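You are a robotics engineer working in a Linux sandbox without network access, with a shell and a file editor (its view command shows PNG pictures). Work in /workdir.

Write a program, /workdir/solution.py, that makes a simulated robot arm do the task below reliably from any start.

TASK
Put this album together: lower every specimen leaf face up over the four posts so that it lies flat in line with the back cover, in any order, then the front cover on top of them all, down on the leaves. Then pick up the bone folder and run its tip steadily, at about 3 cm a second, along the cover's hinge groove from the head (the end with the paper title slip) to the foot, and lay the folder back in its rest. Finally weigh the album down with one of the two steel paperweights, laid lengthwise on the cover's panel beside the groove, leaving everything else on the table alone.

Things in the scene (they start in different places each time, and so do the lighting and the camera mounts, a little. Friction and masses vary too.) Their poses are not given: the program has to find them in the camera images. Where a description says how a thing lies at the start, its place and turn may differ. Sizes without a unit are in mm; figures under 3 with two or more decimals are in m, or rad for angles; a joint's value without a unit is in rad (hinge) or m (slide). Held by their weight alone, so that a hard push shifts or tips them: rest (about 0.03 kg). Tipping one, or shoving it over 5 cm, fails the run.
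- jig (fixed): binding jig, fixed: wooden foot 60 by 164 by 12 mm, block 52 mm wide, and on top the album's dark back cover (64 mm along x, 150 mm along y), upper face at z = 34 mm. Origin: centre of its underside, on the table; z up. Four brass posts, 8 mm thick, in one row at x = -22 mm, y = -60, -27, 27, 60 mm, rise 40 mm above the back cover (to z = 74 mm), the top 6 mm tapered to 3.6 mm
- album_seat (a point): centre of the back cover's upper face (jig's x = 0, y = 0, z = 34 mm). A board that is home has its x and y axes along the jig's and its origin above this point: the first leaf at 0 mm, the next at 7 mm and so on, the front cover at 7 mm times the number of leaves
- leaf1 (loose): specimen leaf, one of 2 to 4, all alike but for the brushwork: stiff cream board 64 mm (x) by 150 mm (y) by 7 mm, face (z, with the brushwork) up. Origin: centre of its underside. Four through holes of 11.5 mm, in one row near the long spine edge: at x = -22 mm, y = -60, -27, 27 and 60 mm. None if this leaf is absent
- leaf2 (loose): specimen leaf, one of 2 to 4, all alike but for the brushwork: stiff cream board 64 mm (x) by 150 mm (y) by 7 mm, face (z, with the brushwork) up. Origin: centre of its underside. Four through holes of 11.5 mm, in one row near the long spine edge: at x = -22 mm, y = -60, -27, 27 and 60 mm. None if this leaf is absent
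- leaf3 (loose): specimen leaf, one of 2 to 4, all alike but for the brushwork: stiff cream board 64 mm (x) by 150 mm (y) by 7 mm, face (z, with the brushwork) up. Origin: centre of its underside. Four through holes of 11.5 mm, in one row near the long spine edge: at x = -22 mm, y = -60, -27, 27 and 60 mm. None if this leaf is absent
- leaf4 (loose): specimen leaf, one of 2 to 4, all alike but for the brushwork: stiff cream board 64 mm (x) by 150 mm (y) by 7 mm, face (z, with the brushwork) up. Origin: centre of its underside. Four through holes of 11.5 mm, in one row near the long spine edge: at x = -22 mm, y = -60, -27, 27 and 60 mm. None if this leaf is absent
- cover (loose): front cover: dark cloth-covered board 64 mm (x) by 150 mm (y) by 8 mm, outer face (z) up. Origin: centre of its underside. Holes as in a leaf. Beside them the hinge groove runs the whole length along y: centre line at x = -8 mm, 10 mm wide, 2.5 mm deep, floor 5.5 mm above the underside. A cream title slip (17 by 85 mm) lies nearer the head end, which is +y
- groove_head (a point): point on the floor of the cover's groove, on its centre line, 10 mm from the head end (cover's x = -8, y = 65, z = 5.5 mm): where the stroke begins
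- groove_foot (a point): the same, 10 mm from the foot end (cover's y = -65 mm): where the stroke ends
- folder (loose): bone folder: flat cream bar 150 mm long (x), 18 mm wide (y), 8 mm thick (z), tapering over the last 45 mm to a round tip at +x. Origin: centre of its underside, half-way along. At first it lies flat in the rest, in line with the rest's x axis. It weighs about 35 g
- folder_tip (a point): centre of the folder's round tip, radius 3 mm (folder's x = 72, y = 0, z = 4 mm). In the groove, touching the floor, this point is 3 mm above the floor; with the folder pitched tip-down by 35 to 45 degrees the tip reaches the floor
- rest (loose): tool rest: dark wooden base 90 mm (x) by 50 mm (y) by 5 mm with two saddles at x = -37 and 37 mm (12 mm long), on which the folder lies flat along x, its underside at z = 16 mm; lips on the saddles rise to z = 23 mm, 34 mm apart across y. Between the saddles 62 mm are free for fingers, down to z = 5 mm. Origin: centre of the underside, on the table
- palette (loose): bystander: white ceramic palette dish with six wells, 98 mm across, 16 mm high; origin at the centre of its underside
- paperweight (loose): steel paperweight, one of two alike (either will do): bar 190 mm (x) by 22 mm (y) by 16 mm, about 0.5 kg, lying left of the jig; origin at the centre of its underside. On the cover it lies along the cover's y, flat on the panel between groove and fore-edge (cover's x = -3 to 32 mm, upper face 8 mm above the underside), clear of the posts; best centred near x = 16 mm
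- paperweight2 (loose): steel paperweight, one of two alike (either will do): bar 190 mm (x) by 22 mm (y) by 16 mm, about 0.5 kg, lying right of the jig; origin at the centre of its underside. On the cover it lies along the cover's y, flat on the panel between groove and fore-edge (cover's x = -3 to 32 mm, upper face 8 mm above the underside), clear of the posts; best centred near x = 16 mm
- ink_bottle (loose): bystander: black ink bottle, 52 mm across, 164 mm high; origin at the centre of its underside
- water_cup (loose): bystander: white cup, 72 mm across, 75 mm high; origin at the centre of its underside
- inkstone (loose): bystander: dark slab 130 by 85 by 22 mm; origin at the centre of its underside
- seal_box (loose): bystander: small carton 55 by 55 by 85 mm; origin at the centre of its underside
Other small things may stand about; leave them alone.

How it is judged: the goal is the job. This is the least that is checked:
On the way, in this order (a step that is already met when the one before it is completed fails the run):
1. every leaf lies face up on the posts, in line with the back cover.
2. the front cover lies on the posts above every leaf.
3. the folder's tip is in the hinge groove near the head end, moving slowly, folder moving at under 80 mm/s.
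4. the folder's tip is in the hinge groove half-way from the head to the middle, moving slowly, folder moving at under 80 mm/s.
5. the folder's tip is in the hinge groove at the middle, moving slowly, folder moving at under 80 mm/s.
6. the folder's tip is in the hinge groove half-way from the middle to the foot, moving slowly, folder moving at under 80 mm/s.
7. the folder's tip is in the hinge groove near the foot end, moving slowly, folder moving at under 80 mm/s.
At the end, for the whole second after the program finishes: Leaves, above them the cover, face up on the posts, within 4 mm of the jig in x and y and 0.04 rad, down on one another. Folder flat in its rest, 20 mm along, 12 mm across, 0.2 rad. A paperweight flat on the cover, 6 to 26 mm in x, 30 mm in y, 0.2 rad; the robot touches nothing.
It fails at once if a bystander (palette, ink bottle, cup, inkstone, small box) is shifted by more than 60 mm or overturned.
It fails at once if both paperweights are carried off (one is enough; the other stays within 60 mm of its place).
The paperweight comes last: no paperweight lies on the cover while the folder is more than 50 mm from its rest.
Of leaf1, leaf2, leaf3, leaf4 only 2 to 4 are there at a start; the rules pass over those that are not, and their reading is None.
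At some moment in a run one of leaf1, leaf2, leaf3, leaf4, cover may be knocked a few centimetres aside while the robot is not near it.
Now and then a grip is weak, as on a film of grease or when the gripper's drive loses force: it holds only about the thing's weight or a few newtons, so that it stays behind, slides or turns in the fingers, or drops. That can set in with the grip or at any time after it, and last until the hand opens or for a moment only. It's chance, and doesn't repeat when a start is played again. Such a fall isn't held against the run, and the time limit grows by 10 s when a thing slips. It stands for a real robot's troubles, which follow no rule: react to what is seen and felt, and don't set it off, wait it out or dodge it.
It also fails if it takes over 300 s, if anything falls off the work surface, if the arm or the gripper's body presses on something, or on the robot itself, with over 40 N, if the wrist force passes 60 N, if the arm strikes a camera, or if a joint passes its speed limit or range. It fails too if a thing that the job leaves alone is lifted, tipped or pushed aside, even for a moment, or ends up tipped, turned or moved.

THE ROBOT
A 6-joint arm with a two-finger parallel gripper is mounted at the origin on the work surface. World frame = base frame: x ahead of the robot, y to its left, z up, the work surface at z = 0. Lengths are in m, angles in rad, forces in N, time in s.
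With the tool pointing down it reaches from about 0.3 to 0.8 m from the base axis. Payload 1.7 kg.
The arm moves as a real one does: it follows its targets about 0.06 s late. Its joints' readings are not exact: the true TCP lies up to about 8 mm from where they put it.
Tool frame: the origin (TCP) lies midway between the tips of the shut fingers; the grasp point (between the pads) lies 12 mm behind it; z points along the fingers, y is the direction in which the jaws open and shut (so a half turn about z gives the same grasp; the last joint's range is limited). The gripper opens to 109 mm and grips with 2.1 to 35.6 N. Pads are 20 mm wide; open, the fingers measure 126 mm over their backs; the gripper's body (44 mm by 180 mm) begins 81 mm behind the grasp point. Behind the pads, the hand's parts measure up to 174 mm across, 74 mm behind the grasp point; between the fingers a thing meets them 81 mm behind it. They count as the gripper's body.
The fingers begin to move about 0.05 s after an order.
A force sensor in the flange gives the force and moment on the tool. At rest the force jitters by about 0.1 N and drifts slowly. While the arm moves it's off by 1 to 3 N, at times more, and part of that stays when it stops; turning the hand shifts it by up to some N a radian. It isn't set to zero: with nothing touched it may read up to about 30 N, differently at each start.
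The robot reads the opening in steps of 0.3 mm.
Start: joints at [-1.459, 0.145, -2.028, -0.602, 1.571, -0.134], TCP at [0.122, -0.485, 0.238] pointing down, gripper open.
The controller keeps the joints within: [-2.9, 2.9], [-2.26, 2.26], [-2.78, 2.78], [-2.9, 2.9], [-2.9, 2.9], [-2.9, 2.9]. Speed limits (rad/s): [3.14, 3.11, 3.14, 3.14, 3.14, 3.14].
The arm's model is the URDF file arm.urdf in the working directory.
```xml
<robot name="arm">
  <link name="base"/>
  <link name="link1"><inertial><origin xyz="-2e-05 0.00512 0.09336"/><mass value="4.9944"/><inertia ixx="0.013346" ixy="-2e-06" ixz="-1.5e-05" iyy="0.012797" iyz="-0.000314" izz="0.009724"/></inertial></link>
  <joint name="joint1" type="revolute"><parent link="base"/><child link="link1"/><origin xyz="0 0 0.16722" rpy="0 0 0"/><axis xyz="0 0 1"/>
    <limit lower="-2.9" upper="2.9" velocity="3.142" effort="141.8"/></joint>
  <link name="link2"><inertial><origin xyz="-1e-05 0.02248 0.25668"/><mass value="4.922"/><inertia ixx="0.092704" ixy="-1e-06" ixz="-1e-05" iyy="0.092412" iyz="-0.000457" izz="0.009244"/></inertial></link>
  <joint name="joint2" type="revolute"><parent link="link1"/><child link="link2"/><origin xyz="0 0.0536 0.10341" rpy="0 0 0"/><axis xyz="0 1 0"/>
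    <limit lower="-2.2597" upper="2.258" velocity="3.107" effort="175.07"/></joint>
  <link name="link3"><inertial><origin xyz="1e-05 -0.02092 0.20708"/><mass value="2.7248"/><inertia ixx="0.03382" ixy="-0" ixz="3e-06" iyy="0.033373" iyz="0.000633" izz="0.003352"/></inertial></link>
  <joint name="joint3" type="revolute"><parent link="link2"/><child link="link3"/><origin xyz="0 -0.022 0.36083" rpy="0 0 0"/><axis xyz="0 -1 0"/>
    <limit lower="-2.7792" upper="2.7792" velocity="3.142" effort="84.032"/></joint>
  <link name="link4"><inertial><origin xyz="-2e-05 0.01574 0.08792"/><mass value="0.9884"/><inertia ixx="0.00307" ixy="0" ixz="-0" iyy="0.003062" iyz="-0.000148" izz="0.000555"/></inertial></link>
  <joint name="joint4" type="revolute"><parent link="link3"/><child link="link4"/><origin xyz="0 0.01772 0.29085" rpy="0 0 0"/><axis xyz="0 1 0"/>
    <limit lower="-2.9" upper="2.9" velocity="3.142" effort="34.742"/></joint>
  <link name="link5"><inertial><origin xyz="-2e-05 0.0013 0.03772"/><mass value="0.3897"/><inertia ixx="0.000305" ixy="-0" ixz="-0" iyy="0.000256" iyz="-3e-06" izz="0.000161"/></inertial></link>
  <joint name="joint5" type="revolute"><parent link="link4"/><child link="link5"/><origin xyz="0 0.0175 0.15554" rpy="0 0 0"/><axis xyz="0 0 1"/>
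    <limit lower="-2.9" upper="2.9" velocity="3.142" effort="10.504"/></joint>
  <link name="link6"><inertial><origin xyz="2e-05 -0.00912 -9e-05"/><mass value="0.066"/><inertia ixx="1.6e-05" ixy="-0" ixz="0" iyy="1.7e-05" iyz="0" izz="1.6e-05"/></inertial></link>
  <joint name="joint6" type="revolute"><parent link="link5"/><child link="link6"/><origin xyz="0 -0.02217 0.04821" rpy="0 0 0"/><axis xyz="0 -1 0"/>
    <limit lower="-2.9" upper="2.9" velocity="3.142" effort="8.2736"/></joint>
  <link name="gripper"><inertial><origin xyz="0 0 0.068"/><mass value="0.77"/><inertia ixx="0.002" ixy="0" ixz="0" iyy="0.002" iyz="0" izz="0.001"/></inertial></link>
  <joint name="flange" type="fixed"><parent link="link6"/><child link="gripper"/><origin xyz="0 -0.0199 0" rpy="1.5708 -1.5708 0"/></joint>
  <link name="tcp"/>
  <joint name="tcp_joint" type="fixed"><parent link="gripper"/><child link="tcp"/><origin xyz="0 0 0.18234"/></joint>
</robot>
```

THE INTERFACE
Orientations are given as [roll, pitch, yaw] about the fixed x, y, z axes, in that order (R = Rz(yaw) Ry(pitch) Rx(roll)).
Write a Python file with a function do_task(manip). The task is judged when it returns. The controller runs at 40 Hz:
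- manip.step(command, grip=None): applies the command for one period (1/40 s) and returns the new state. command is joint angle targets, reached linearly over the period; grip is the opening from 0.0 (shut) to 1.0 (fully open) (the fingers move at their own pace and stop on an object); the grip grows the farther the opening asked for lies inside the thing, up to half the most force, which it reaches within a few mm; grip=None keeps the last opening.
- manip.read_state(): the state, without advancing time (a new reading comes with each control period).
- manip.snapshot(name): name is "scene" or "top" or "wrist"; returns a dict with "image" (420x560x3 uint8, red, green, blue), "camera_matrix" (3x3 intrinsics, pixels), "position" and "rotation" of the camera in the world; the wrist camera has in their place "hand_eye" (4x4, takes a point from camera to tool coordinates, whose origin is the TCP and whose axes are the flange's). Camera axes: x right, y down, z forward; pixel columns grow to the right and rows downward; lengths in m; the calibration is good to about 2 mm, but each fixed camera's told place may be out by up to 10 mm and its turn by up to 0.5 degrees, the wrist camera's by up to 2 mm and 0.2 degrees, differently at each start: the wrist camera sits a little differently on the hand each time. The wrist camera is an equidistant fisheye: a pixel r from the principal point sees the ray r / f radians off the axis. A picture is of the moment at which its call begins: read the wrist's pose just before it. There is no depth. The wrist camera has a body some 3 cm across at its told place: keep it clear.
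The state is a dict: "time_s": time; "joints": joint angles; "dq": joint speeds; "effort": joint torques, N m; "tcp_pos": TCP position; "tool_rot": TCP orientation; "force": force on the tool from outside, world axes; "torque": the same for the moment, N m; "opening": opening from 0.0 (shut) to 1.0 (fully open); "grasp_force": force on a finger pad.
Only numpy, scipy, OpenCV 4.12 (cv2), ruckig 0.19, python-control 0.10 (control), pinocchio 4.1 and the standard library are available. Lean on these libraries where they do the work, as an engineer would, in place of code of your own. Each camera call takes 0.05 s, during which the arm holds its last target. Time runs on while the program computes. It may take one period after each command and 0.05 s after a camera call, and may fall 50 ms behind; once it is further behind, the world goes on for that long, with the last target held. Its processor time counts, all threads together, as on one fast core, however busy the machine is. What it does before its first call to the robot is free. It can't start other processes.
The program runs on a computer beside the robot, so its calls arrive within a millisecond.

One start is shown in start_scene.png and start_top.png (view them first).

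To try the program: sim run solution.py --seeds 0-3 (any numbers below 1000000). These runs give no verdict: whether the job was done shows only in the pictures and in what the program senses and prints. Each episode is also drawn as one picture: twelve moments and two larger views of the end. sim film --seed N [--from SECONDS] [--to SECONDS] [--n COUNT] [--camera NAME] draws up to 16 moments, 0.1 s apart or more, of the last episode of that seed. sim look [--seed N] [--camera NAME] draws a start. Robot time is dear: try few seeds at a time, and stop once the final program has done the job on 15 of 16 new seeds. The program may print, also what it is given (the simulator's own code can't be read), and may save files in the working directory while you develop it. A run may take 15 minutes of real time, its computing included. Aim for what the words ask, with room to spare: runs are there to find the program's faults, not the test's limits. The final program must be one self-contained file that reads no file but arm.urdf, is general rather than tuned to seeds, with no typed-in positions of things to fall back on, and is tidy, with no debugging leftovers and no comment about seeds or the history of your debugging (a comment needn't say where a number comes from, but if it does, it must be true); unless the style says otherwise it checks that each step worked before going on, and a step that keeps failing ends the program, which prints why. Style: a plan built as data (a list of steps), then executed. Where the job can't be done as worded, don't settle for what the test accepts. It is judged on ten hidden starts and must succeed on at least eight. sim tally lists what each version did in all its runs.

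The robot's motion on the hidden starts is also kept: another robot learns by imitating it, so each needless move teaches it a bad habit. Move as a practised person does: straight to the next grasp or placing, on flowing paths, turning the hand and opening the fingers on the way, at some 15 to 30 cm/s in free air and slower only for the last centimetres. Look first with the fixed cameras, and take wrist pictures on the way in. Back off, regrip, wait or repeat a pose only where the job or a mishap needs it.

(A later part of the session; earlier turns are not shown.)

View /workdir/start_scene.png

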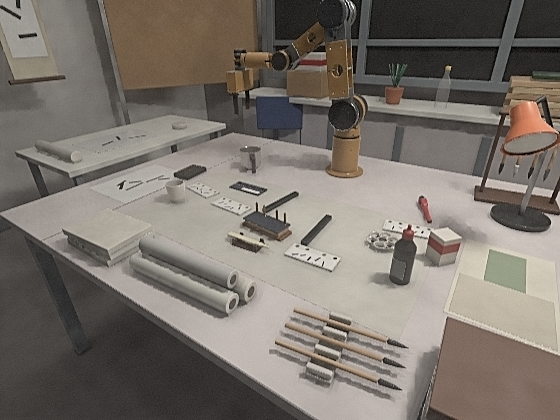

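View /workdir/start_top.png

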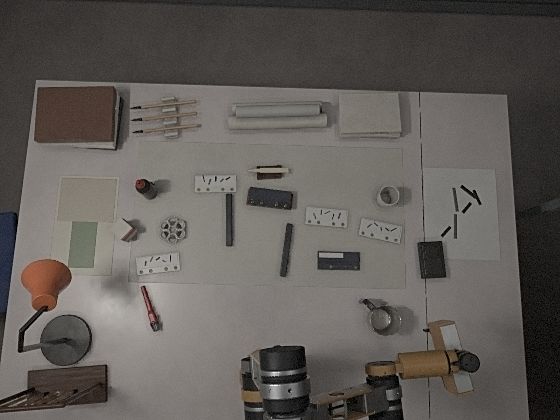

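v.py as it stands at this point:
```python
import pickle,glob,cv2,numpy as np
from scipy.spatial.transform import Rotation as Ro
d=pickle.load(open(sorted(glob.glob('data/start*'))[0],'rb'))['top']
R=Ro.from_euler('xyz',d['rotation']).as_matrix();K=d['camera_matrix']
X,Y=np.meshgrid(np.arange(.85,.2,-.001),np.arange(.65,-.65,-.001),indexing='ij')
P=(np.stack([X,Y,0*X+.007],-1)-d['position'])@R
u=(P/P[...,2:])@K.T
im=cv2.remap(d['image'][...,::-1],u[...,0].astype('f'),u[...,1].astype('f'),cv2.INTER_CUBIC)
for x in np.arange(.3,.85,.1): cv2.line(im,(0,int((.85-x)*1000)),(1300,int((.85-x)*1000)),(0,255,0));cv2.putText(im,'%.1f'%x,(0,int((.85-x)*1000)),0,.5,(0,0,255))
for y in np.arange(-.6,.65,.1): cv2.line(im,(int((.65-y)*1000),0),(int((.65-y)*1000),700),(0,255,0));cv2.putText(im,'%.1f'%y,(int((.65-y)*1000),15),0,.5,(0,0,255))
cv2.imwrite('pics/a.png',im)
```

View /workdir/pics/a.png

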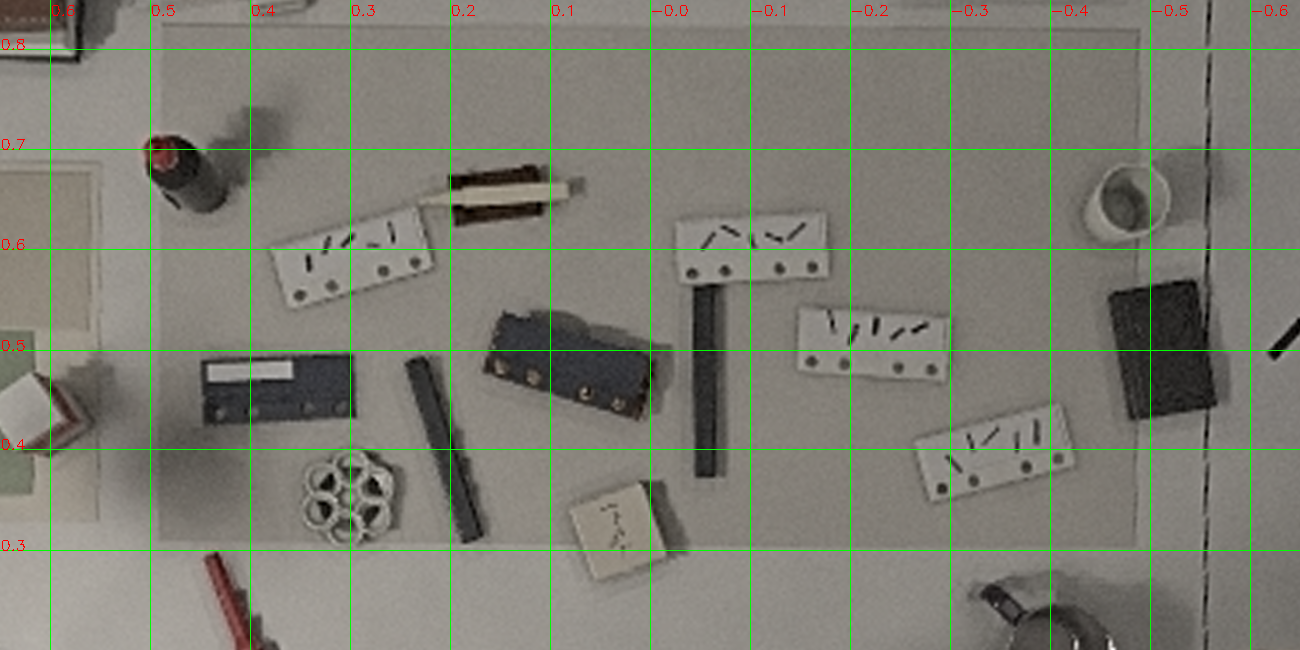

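```bash
cd /workdir; cat > probe2.py <<'E'
import numpy as np, pickle, pinocchio as pin
from scipy.spatial.transform import Rotation as Ro
M=pin.buildModelFromUrdf('arm.urdf');D=M.createData();F=M.getFrameId('tcp')
def ik(q,p,yaw):
    q=q.copy();R=Ro.from_euler('xyz',[np.pi,0,yaw]).as_matrix()
    for i in range(5):
        J=pin.computeFrameJacobian(M,D,q,F,pin.LOCAL_WORLD_ALIGNED);pin.framesForwardKinematics(M,D,q);T=D.oMf[F]
        q+=np.linalg.solve(J,np.r_[p-T.translation,pin.log3(R@T.rotation.T)])
    return q
def do_task(m):
    s=m.read_state();S=dict(q=s['joints'].copy(),x=np.r_[s['tcp_pos'],s['tool_rot'][2]]);log=[];pics=[]
    def step(x,g=None):
        S['q']=ik(S['q'],x[:3],x[3]);S['x']=x;s=m.step(S['q'],g);s['cmd']=x;log.append(s);return s
    def snap(n):
        s=m.read_state();d=m.snapshot('wrist');d['state']=s;d['name']=n;pics.append(d)
    def go(x,g=None,T=None,at=()):
        x=np.array(x,float);a=S['x'];T=T or max(.7,np.linalg.norm(x[:3]-a[:3])/.2,abs(x[3]-a[3])/1.1);n=int(T*40)
        for i in range(1,n+1):
            u=i/n;step(a+(x-a)*u**3*(10-15*u+6*u*u),g)
            if i in [int(k*n) for k in at]: snap('moving')
    def wait(n,g=None):
        for i in range(n):step(S['x'],g)
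    h=np.pi/2
    snap('start')
    def look(n,x,y,yaw,zs,g=.8,at=()):
        go([x,y,zs[0],yaw],g,at=at)
        for z in zs:
            if z!=zs[0]:go([x,y,z,yaw])
            wait(6);snap(n)
        go([x,y,.12,yaw])
    look('leaf',.507,-.222,h-.05,[.12,.04],at=[.75])
    look('weight',.47,-.055,h*2-.0,[.12,.04],.5)
    look('jig',.48,.08,h-.28,[.16,.09],.8,at=[.6])
    look('rest',.652,.154,h+.1,[.12,.05],.4)
    look('cover',.46,.372,h+.04,[.12,.04])
    go([.507,-.222,.12,h-.05],.85);go([.507,-.222,.015,h-.05]);wait(8);snap('low')
    f0=log[-1]['force'][2]
    for i in range(120):
        s=step(S['x']-[0,0,.00025,0])
        if s['force'][2]-f0>6:break
    wait(8);print('touch',log[-1]['tcp_pos'],S['x'],log[-1]['force'][2]-f0)
    go(S['x']+[0,0,.0015,0],T=.3);wait(25,.4);snap('held');print(log[-1])
    go([.507,-.222,.10,h-.05]);snap('held')
    go([.52,.06,.09,h-.28]);wait(5);snap('heldjig')
    go([.50,.075,.09,h-.28]);wait(5);snap('heldjig')
    go([.48,.08,.085,h-.28]);wait(5);snap('heldjig')
    pickle.dump((log,pics),open('data/p2.pkl','wb'))
E
sim run probe2.py --seeds 0; cat > v.py <<'E'
import pickle,cv2,numpy as np
import matplotlib.pyplot as plt
log,pics=pickle.load(open('data/p2.pkl','rb'))
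ims=[cv2.putText(p['image'][...,::-1].copy(),str(i)+p['name'],(5,410),0,.7,(0,255,0)) for i,p in enumerate(pics)]
print(len(ims));ims+=[ims[0]*0]*9
for k,n in enumerate('ab'):cv2.imwrite('pics/%s.png'%n,np.vstack([np.hstack(ims[1+9*k+3*r:1+9*k+3*r+3]) for r in range(3)]))
t=[s['time_s'] for s in log];f,a=plt.subplots(5,figsize=(18,14))
for x,k in zip(a,['force','torque','dq']):x.plot(t,[s[k] for s in log]);x.grid()
a[3].plot(t,[(s['tcp_pos']-s['cmd'][:3])*1e3 for s in log]);a[3].set_ylim(-3,3);a[4].plot(t,[[s['opening'],s['grasp_force']/20] for s in log]);f.tight_layout();f.savefig('pics/c.png')
E
python3 v.py
```

View /workdir/pics/a.png

View /workdir/pics/b.png

View /workdir/pics/c.png

```text
seed 0: ran (29.62 s)
  peaks (forces smoothed over 0.04 s; joint_speed as a share of its limit): {'wrist_N': 57.83, 'joint_speed': 0.75}
  printed:
    touch [ 0.50708037 -0.22220149 -0.00374946] [ 0.507      -0.222      -0.00425     1.52079633] 20.6781567003066
    {'time_s': 24.2, 'joints': array([-0.53398009,  0.8704737 , -2.0316979 , -1.33020529,  1.56769842,
           -2.05422436]), 'dq': array([ 1.76428678e-03, -2.96794154e-04,  1.16836654e-03, -6.67496163e-04,
            1.41425202e-04,  5.66366580e-05]), 'effort': array([ -1.86621886, -26.93234678,  12.18327303,  -3.59875932,
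             0.75540142,  -0.42326529]), 'tcp_pos': array([ 0.50567909, -0.222177  , -0.00402869]), 'tool_rot': array([-3.13911677e+00,  2.19907549e-03,  1.52024881e+00]), 'force': array([-36.67202991,  10.70504011,  34.36571674]), 'torque': array([ 3.67677066,  9.12360195, -0.82630462]), 'grasp_force': 21.00569263973739, 'opening': 0.8226512226512226, 'cmd': array([ 0.507     , -0.222     , -0.00275   ,  1.52079633])}
seed 0 drawn, picture: /workdir/pics/film_9_0.png
1 run
19
```

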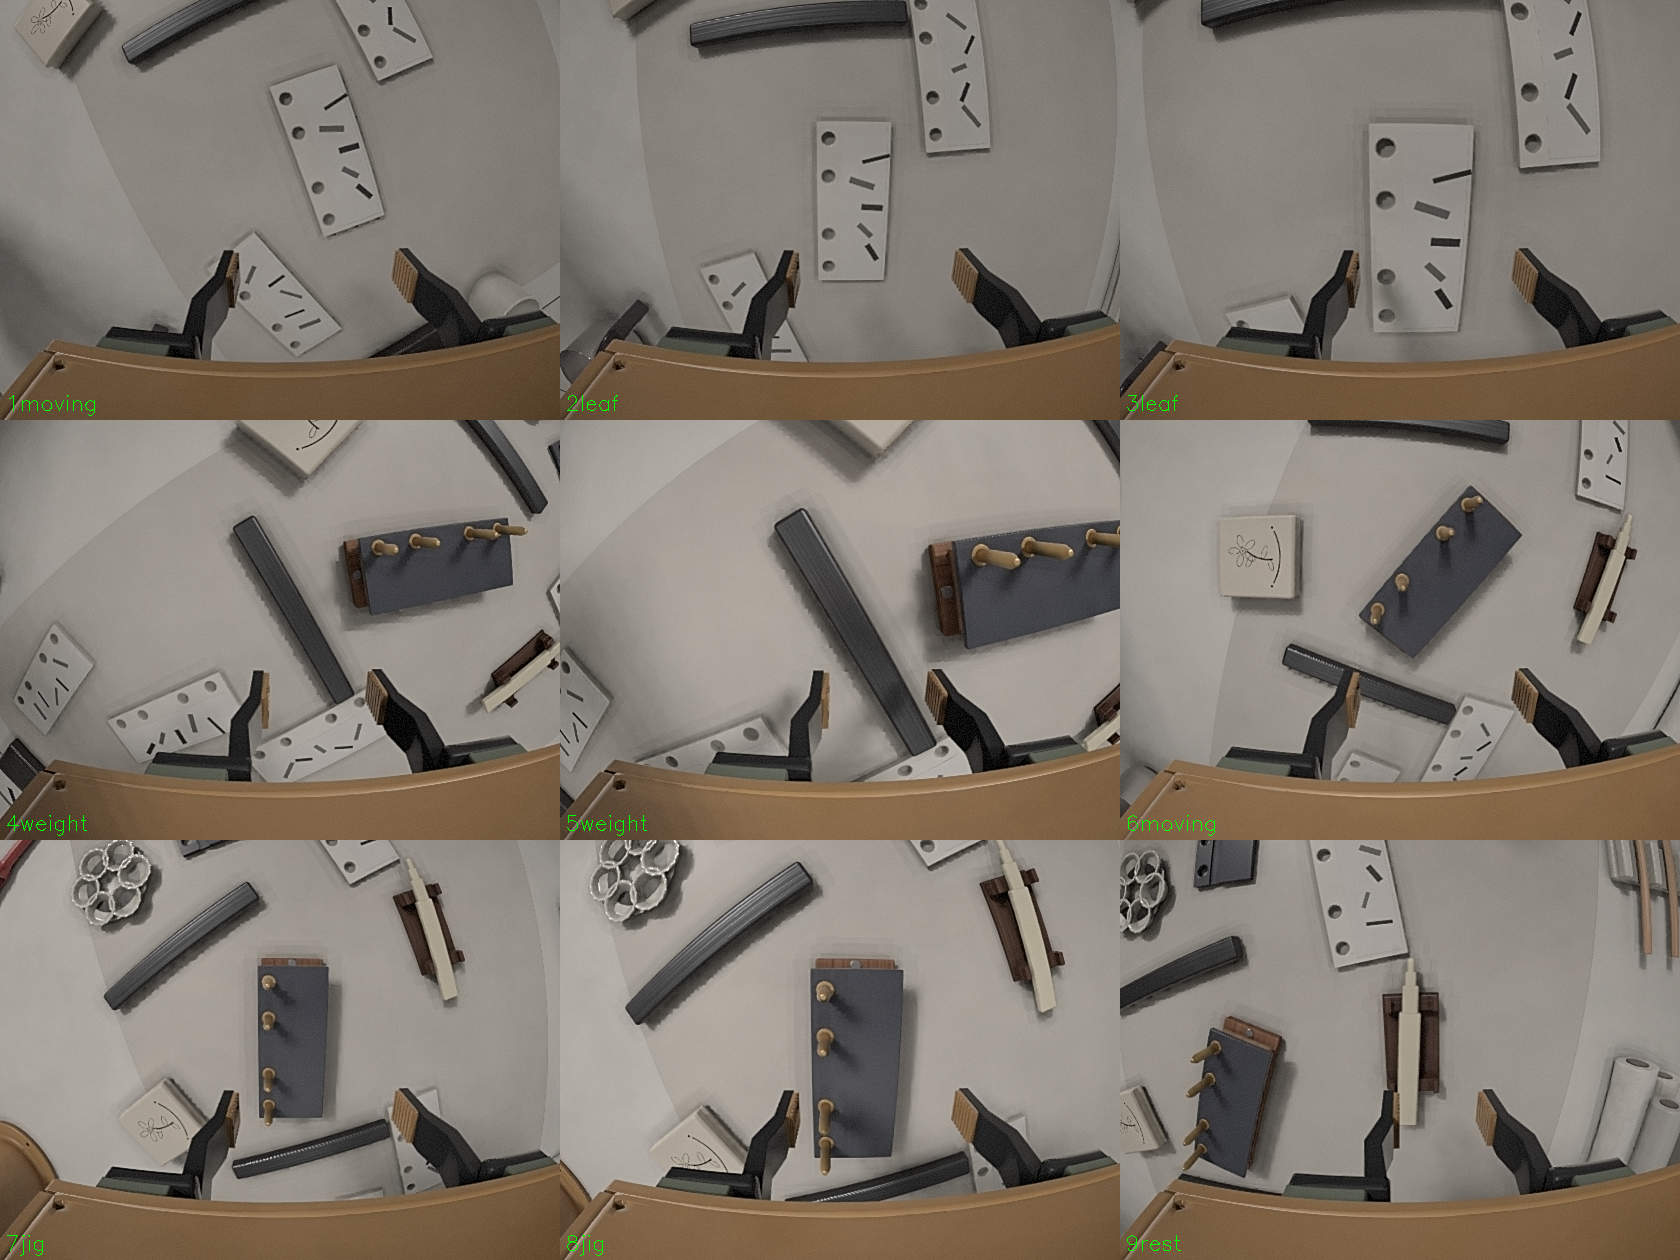

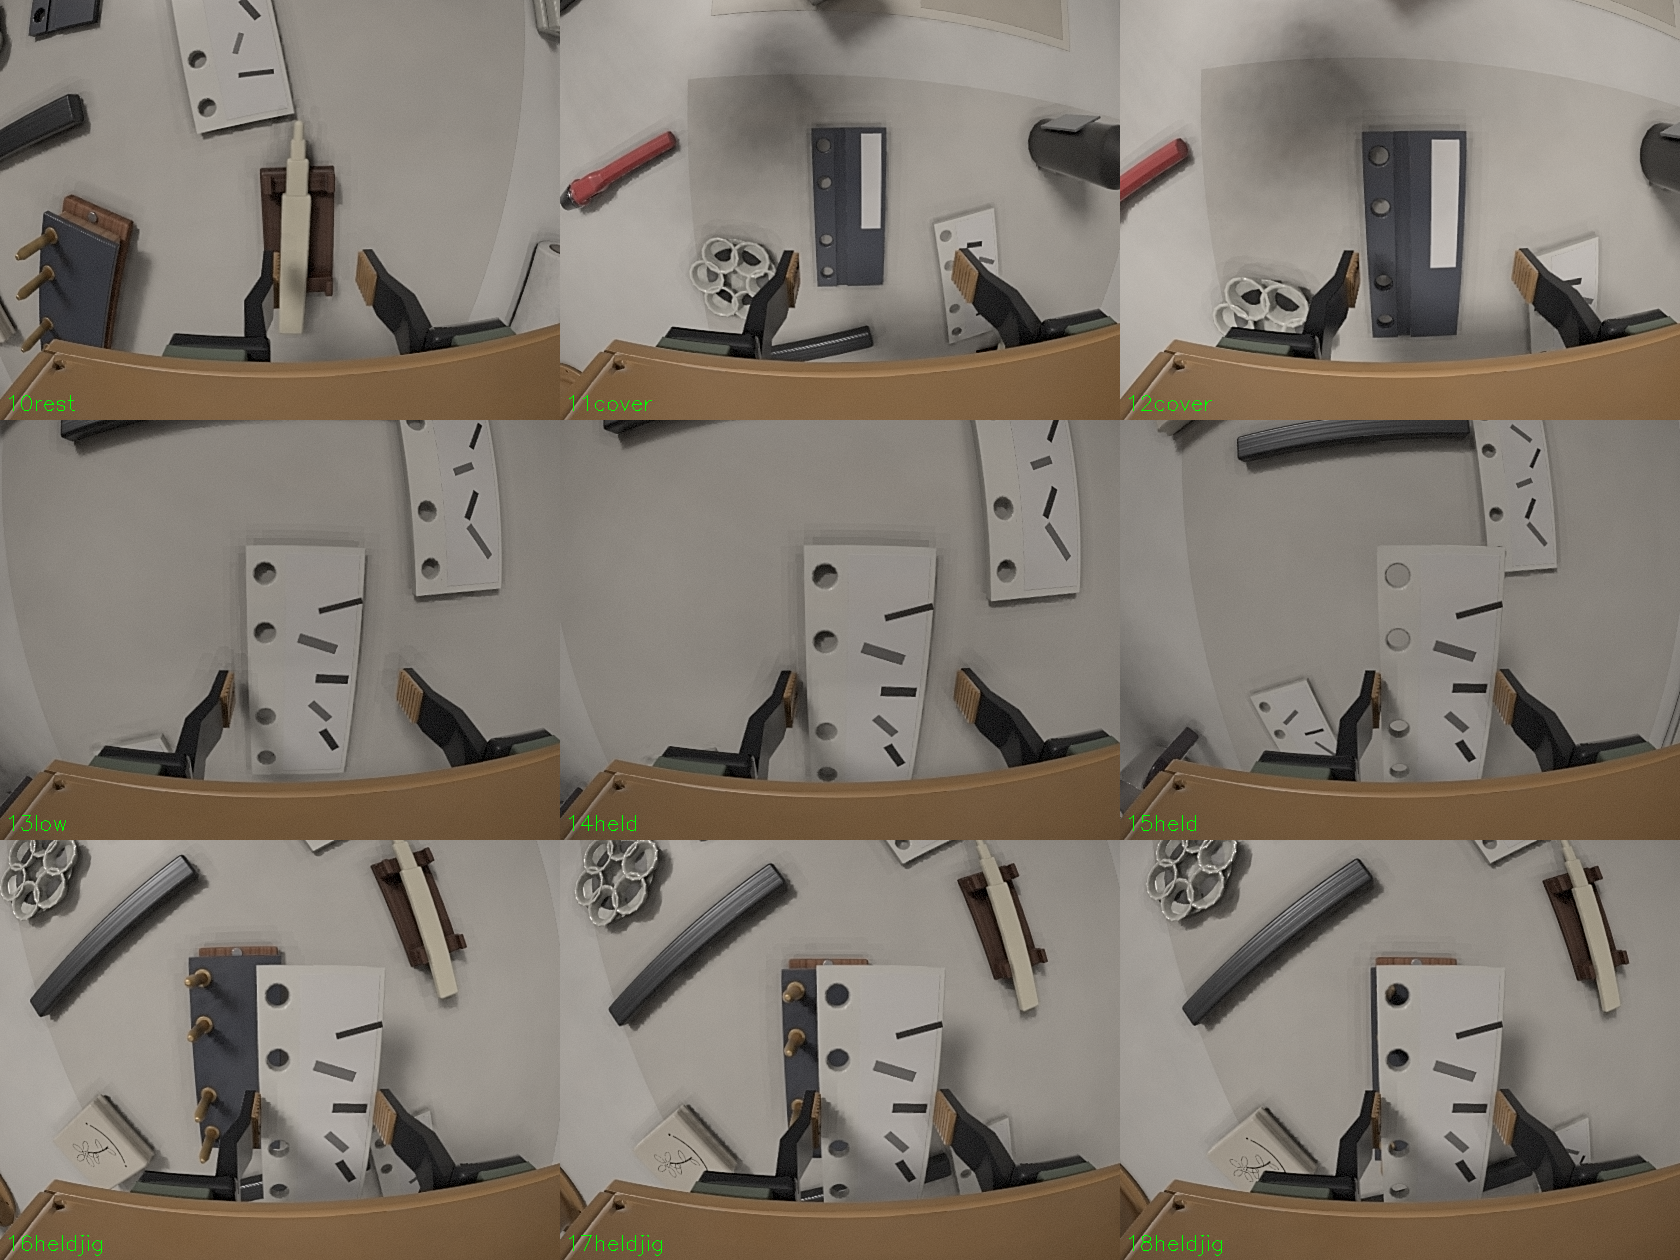

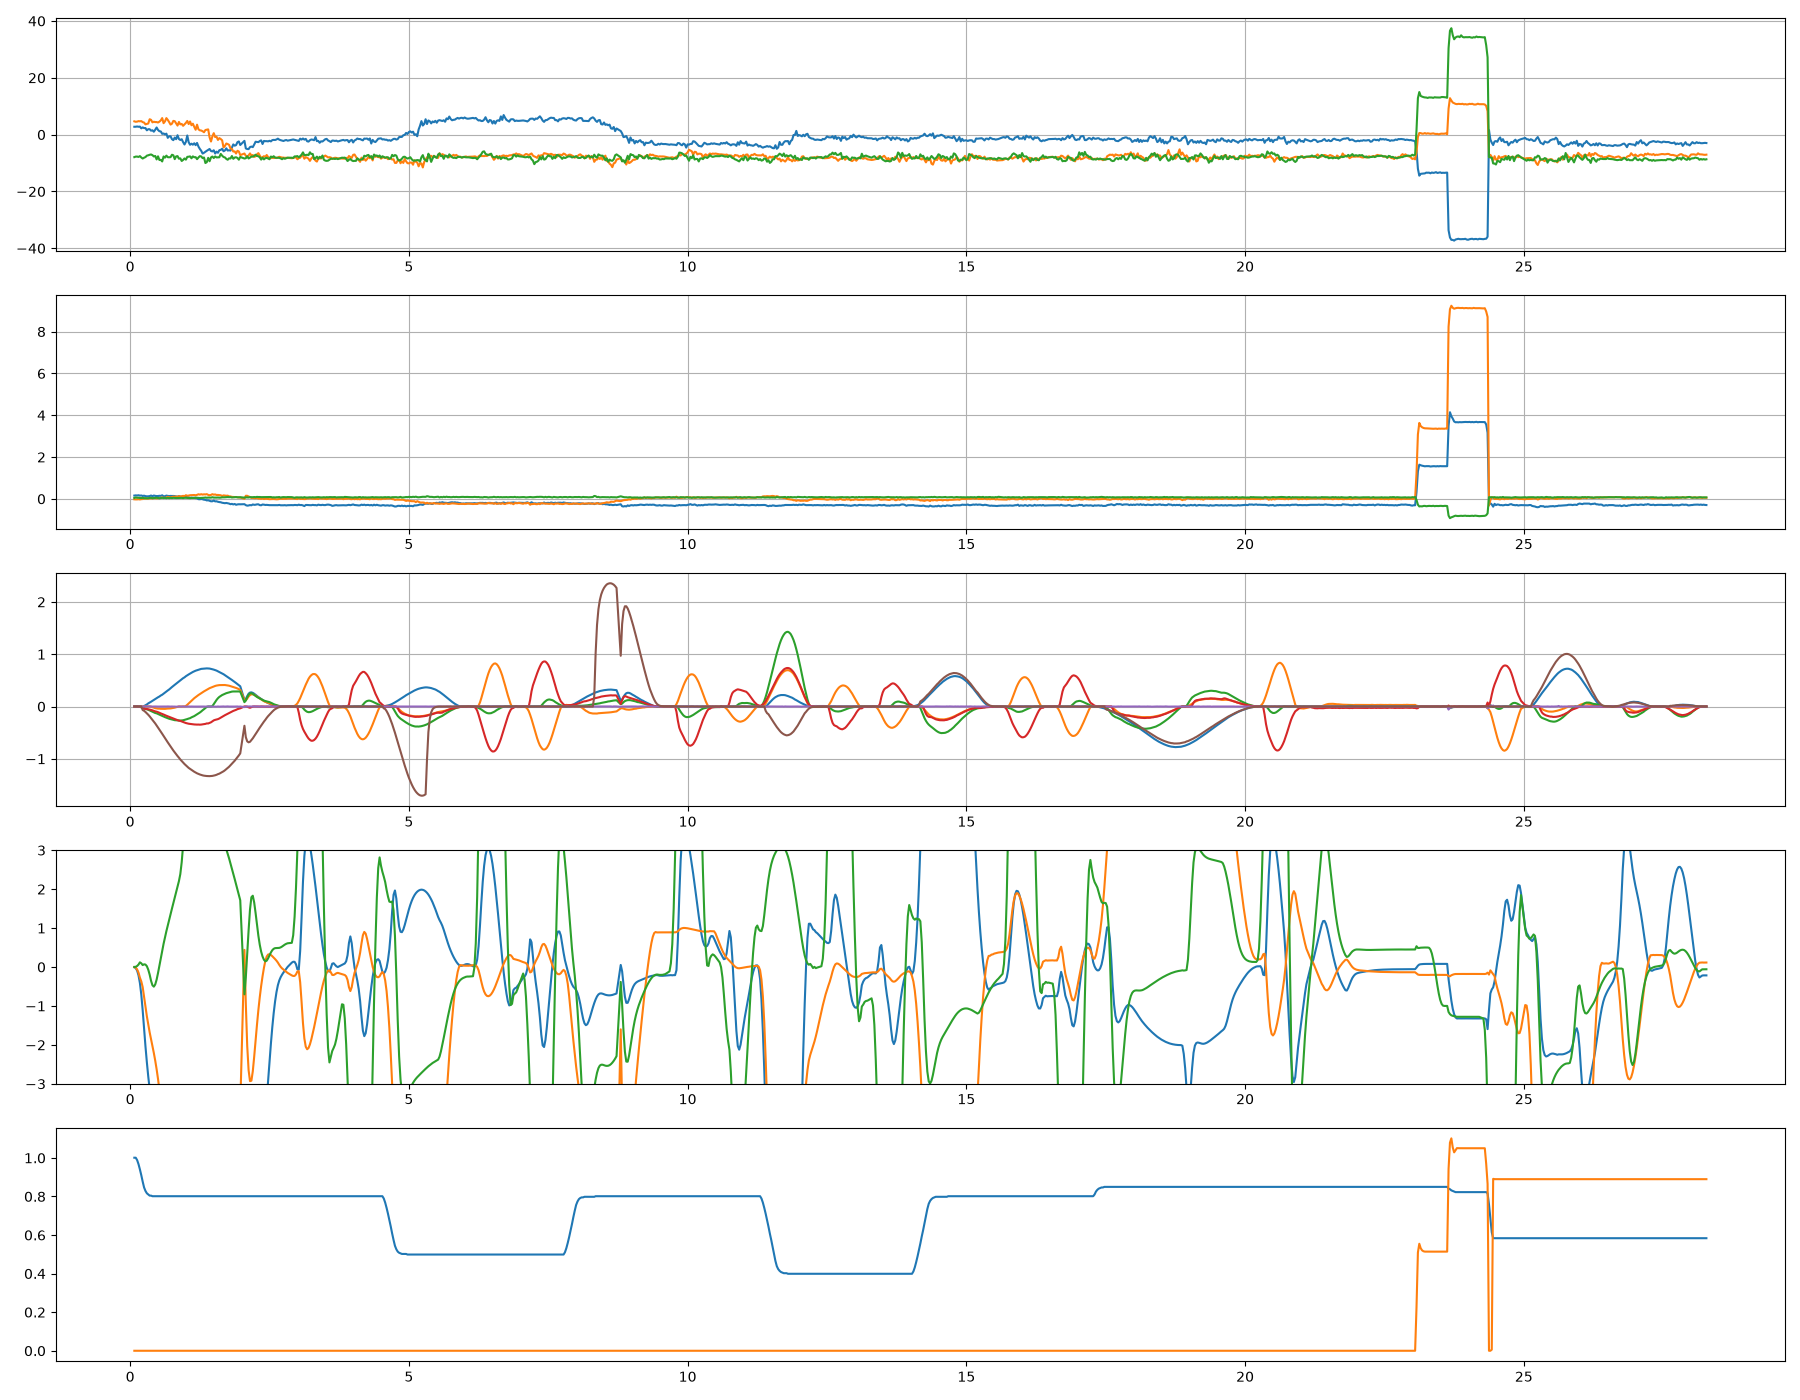

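```bash
cd /workdir; cat > v.py <<'E'
import pickle,cv2,numpy as np
import matplotlib.pyplot as plt
from probe2 import ik
log,pics=pickle.load(open('data/p2.pkl','rb'))
q=log[0]['joints'];Q=[]
for s in log:q=ik(q,s['cmd'][:3],s['cmd'][3]);Q.append(q)
Q=np.array(Q);t=np.array([s['time_s'] for s in log]);J=np.array([s['joints'] for s in log]);E=np.array([s['effort'] for s in log])
f,a=plt.subplots(6,2,figsize=(18,14))
for j in range(6):
    a[j,0].plot(t,(np.interp(t-.06,t,Q[:,j])-J[:,j])*1e3);a[j,0].set_ylim(-6,6);a[j,0].grid()
    m=(t>20.8)&(t<24.5)
    if j<4:a[j,1].plot(t[m],Q[m,j]*1e3,t[m],J[m,j]*1e3,'.-');a[j,1].set_ylim(Q[m,j][-15]*1e3-10,Q[m,j][-15]*1e3+10)
a[4,1].plot(t[m],E[m]);
m=(t>21)&(t<23);a[5,1].plot(t[m],np.array([s['force'] for s in log])[m])
f.tight_layout();f.savefig('pics/c.png')
z=lambda i,x0,y0,x1,y1:cv2.resize(pics[i]['image'][y0:y1,x0:x1,::-1],None,fx=4,fy=4,interpolation=cv2.INTER_CUBIC)
cv2.imwrite('pics/a.png',np.hstack([z(8,235,100,355,350),z(10,245,100,365,350),z(12,235,100,355,350),z(15,215,100,335,350)]))
E
python3 v.py
```

View /workdir/pics/c.png

View /workdir/pics/a.png

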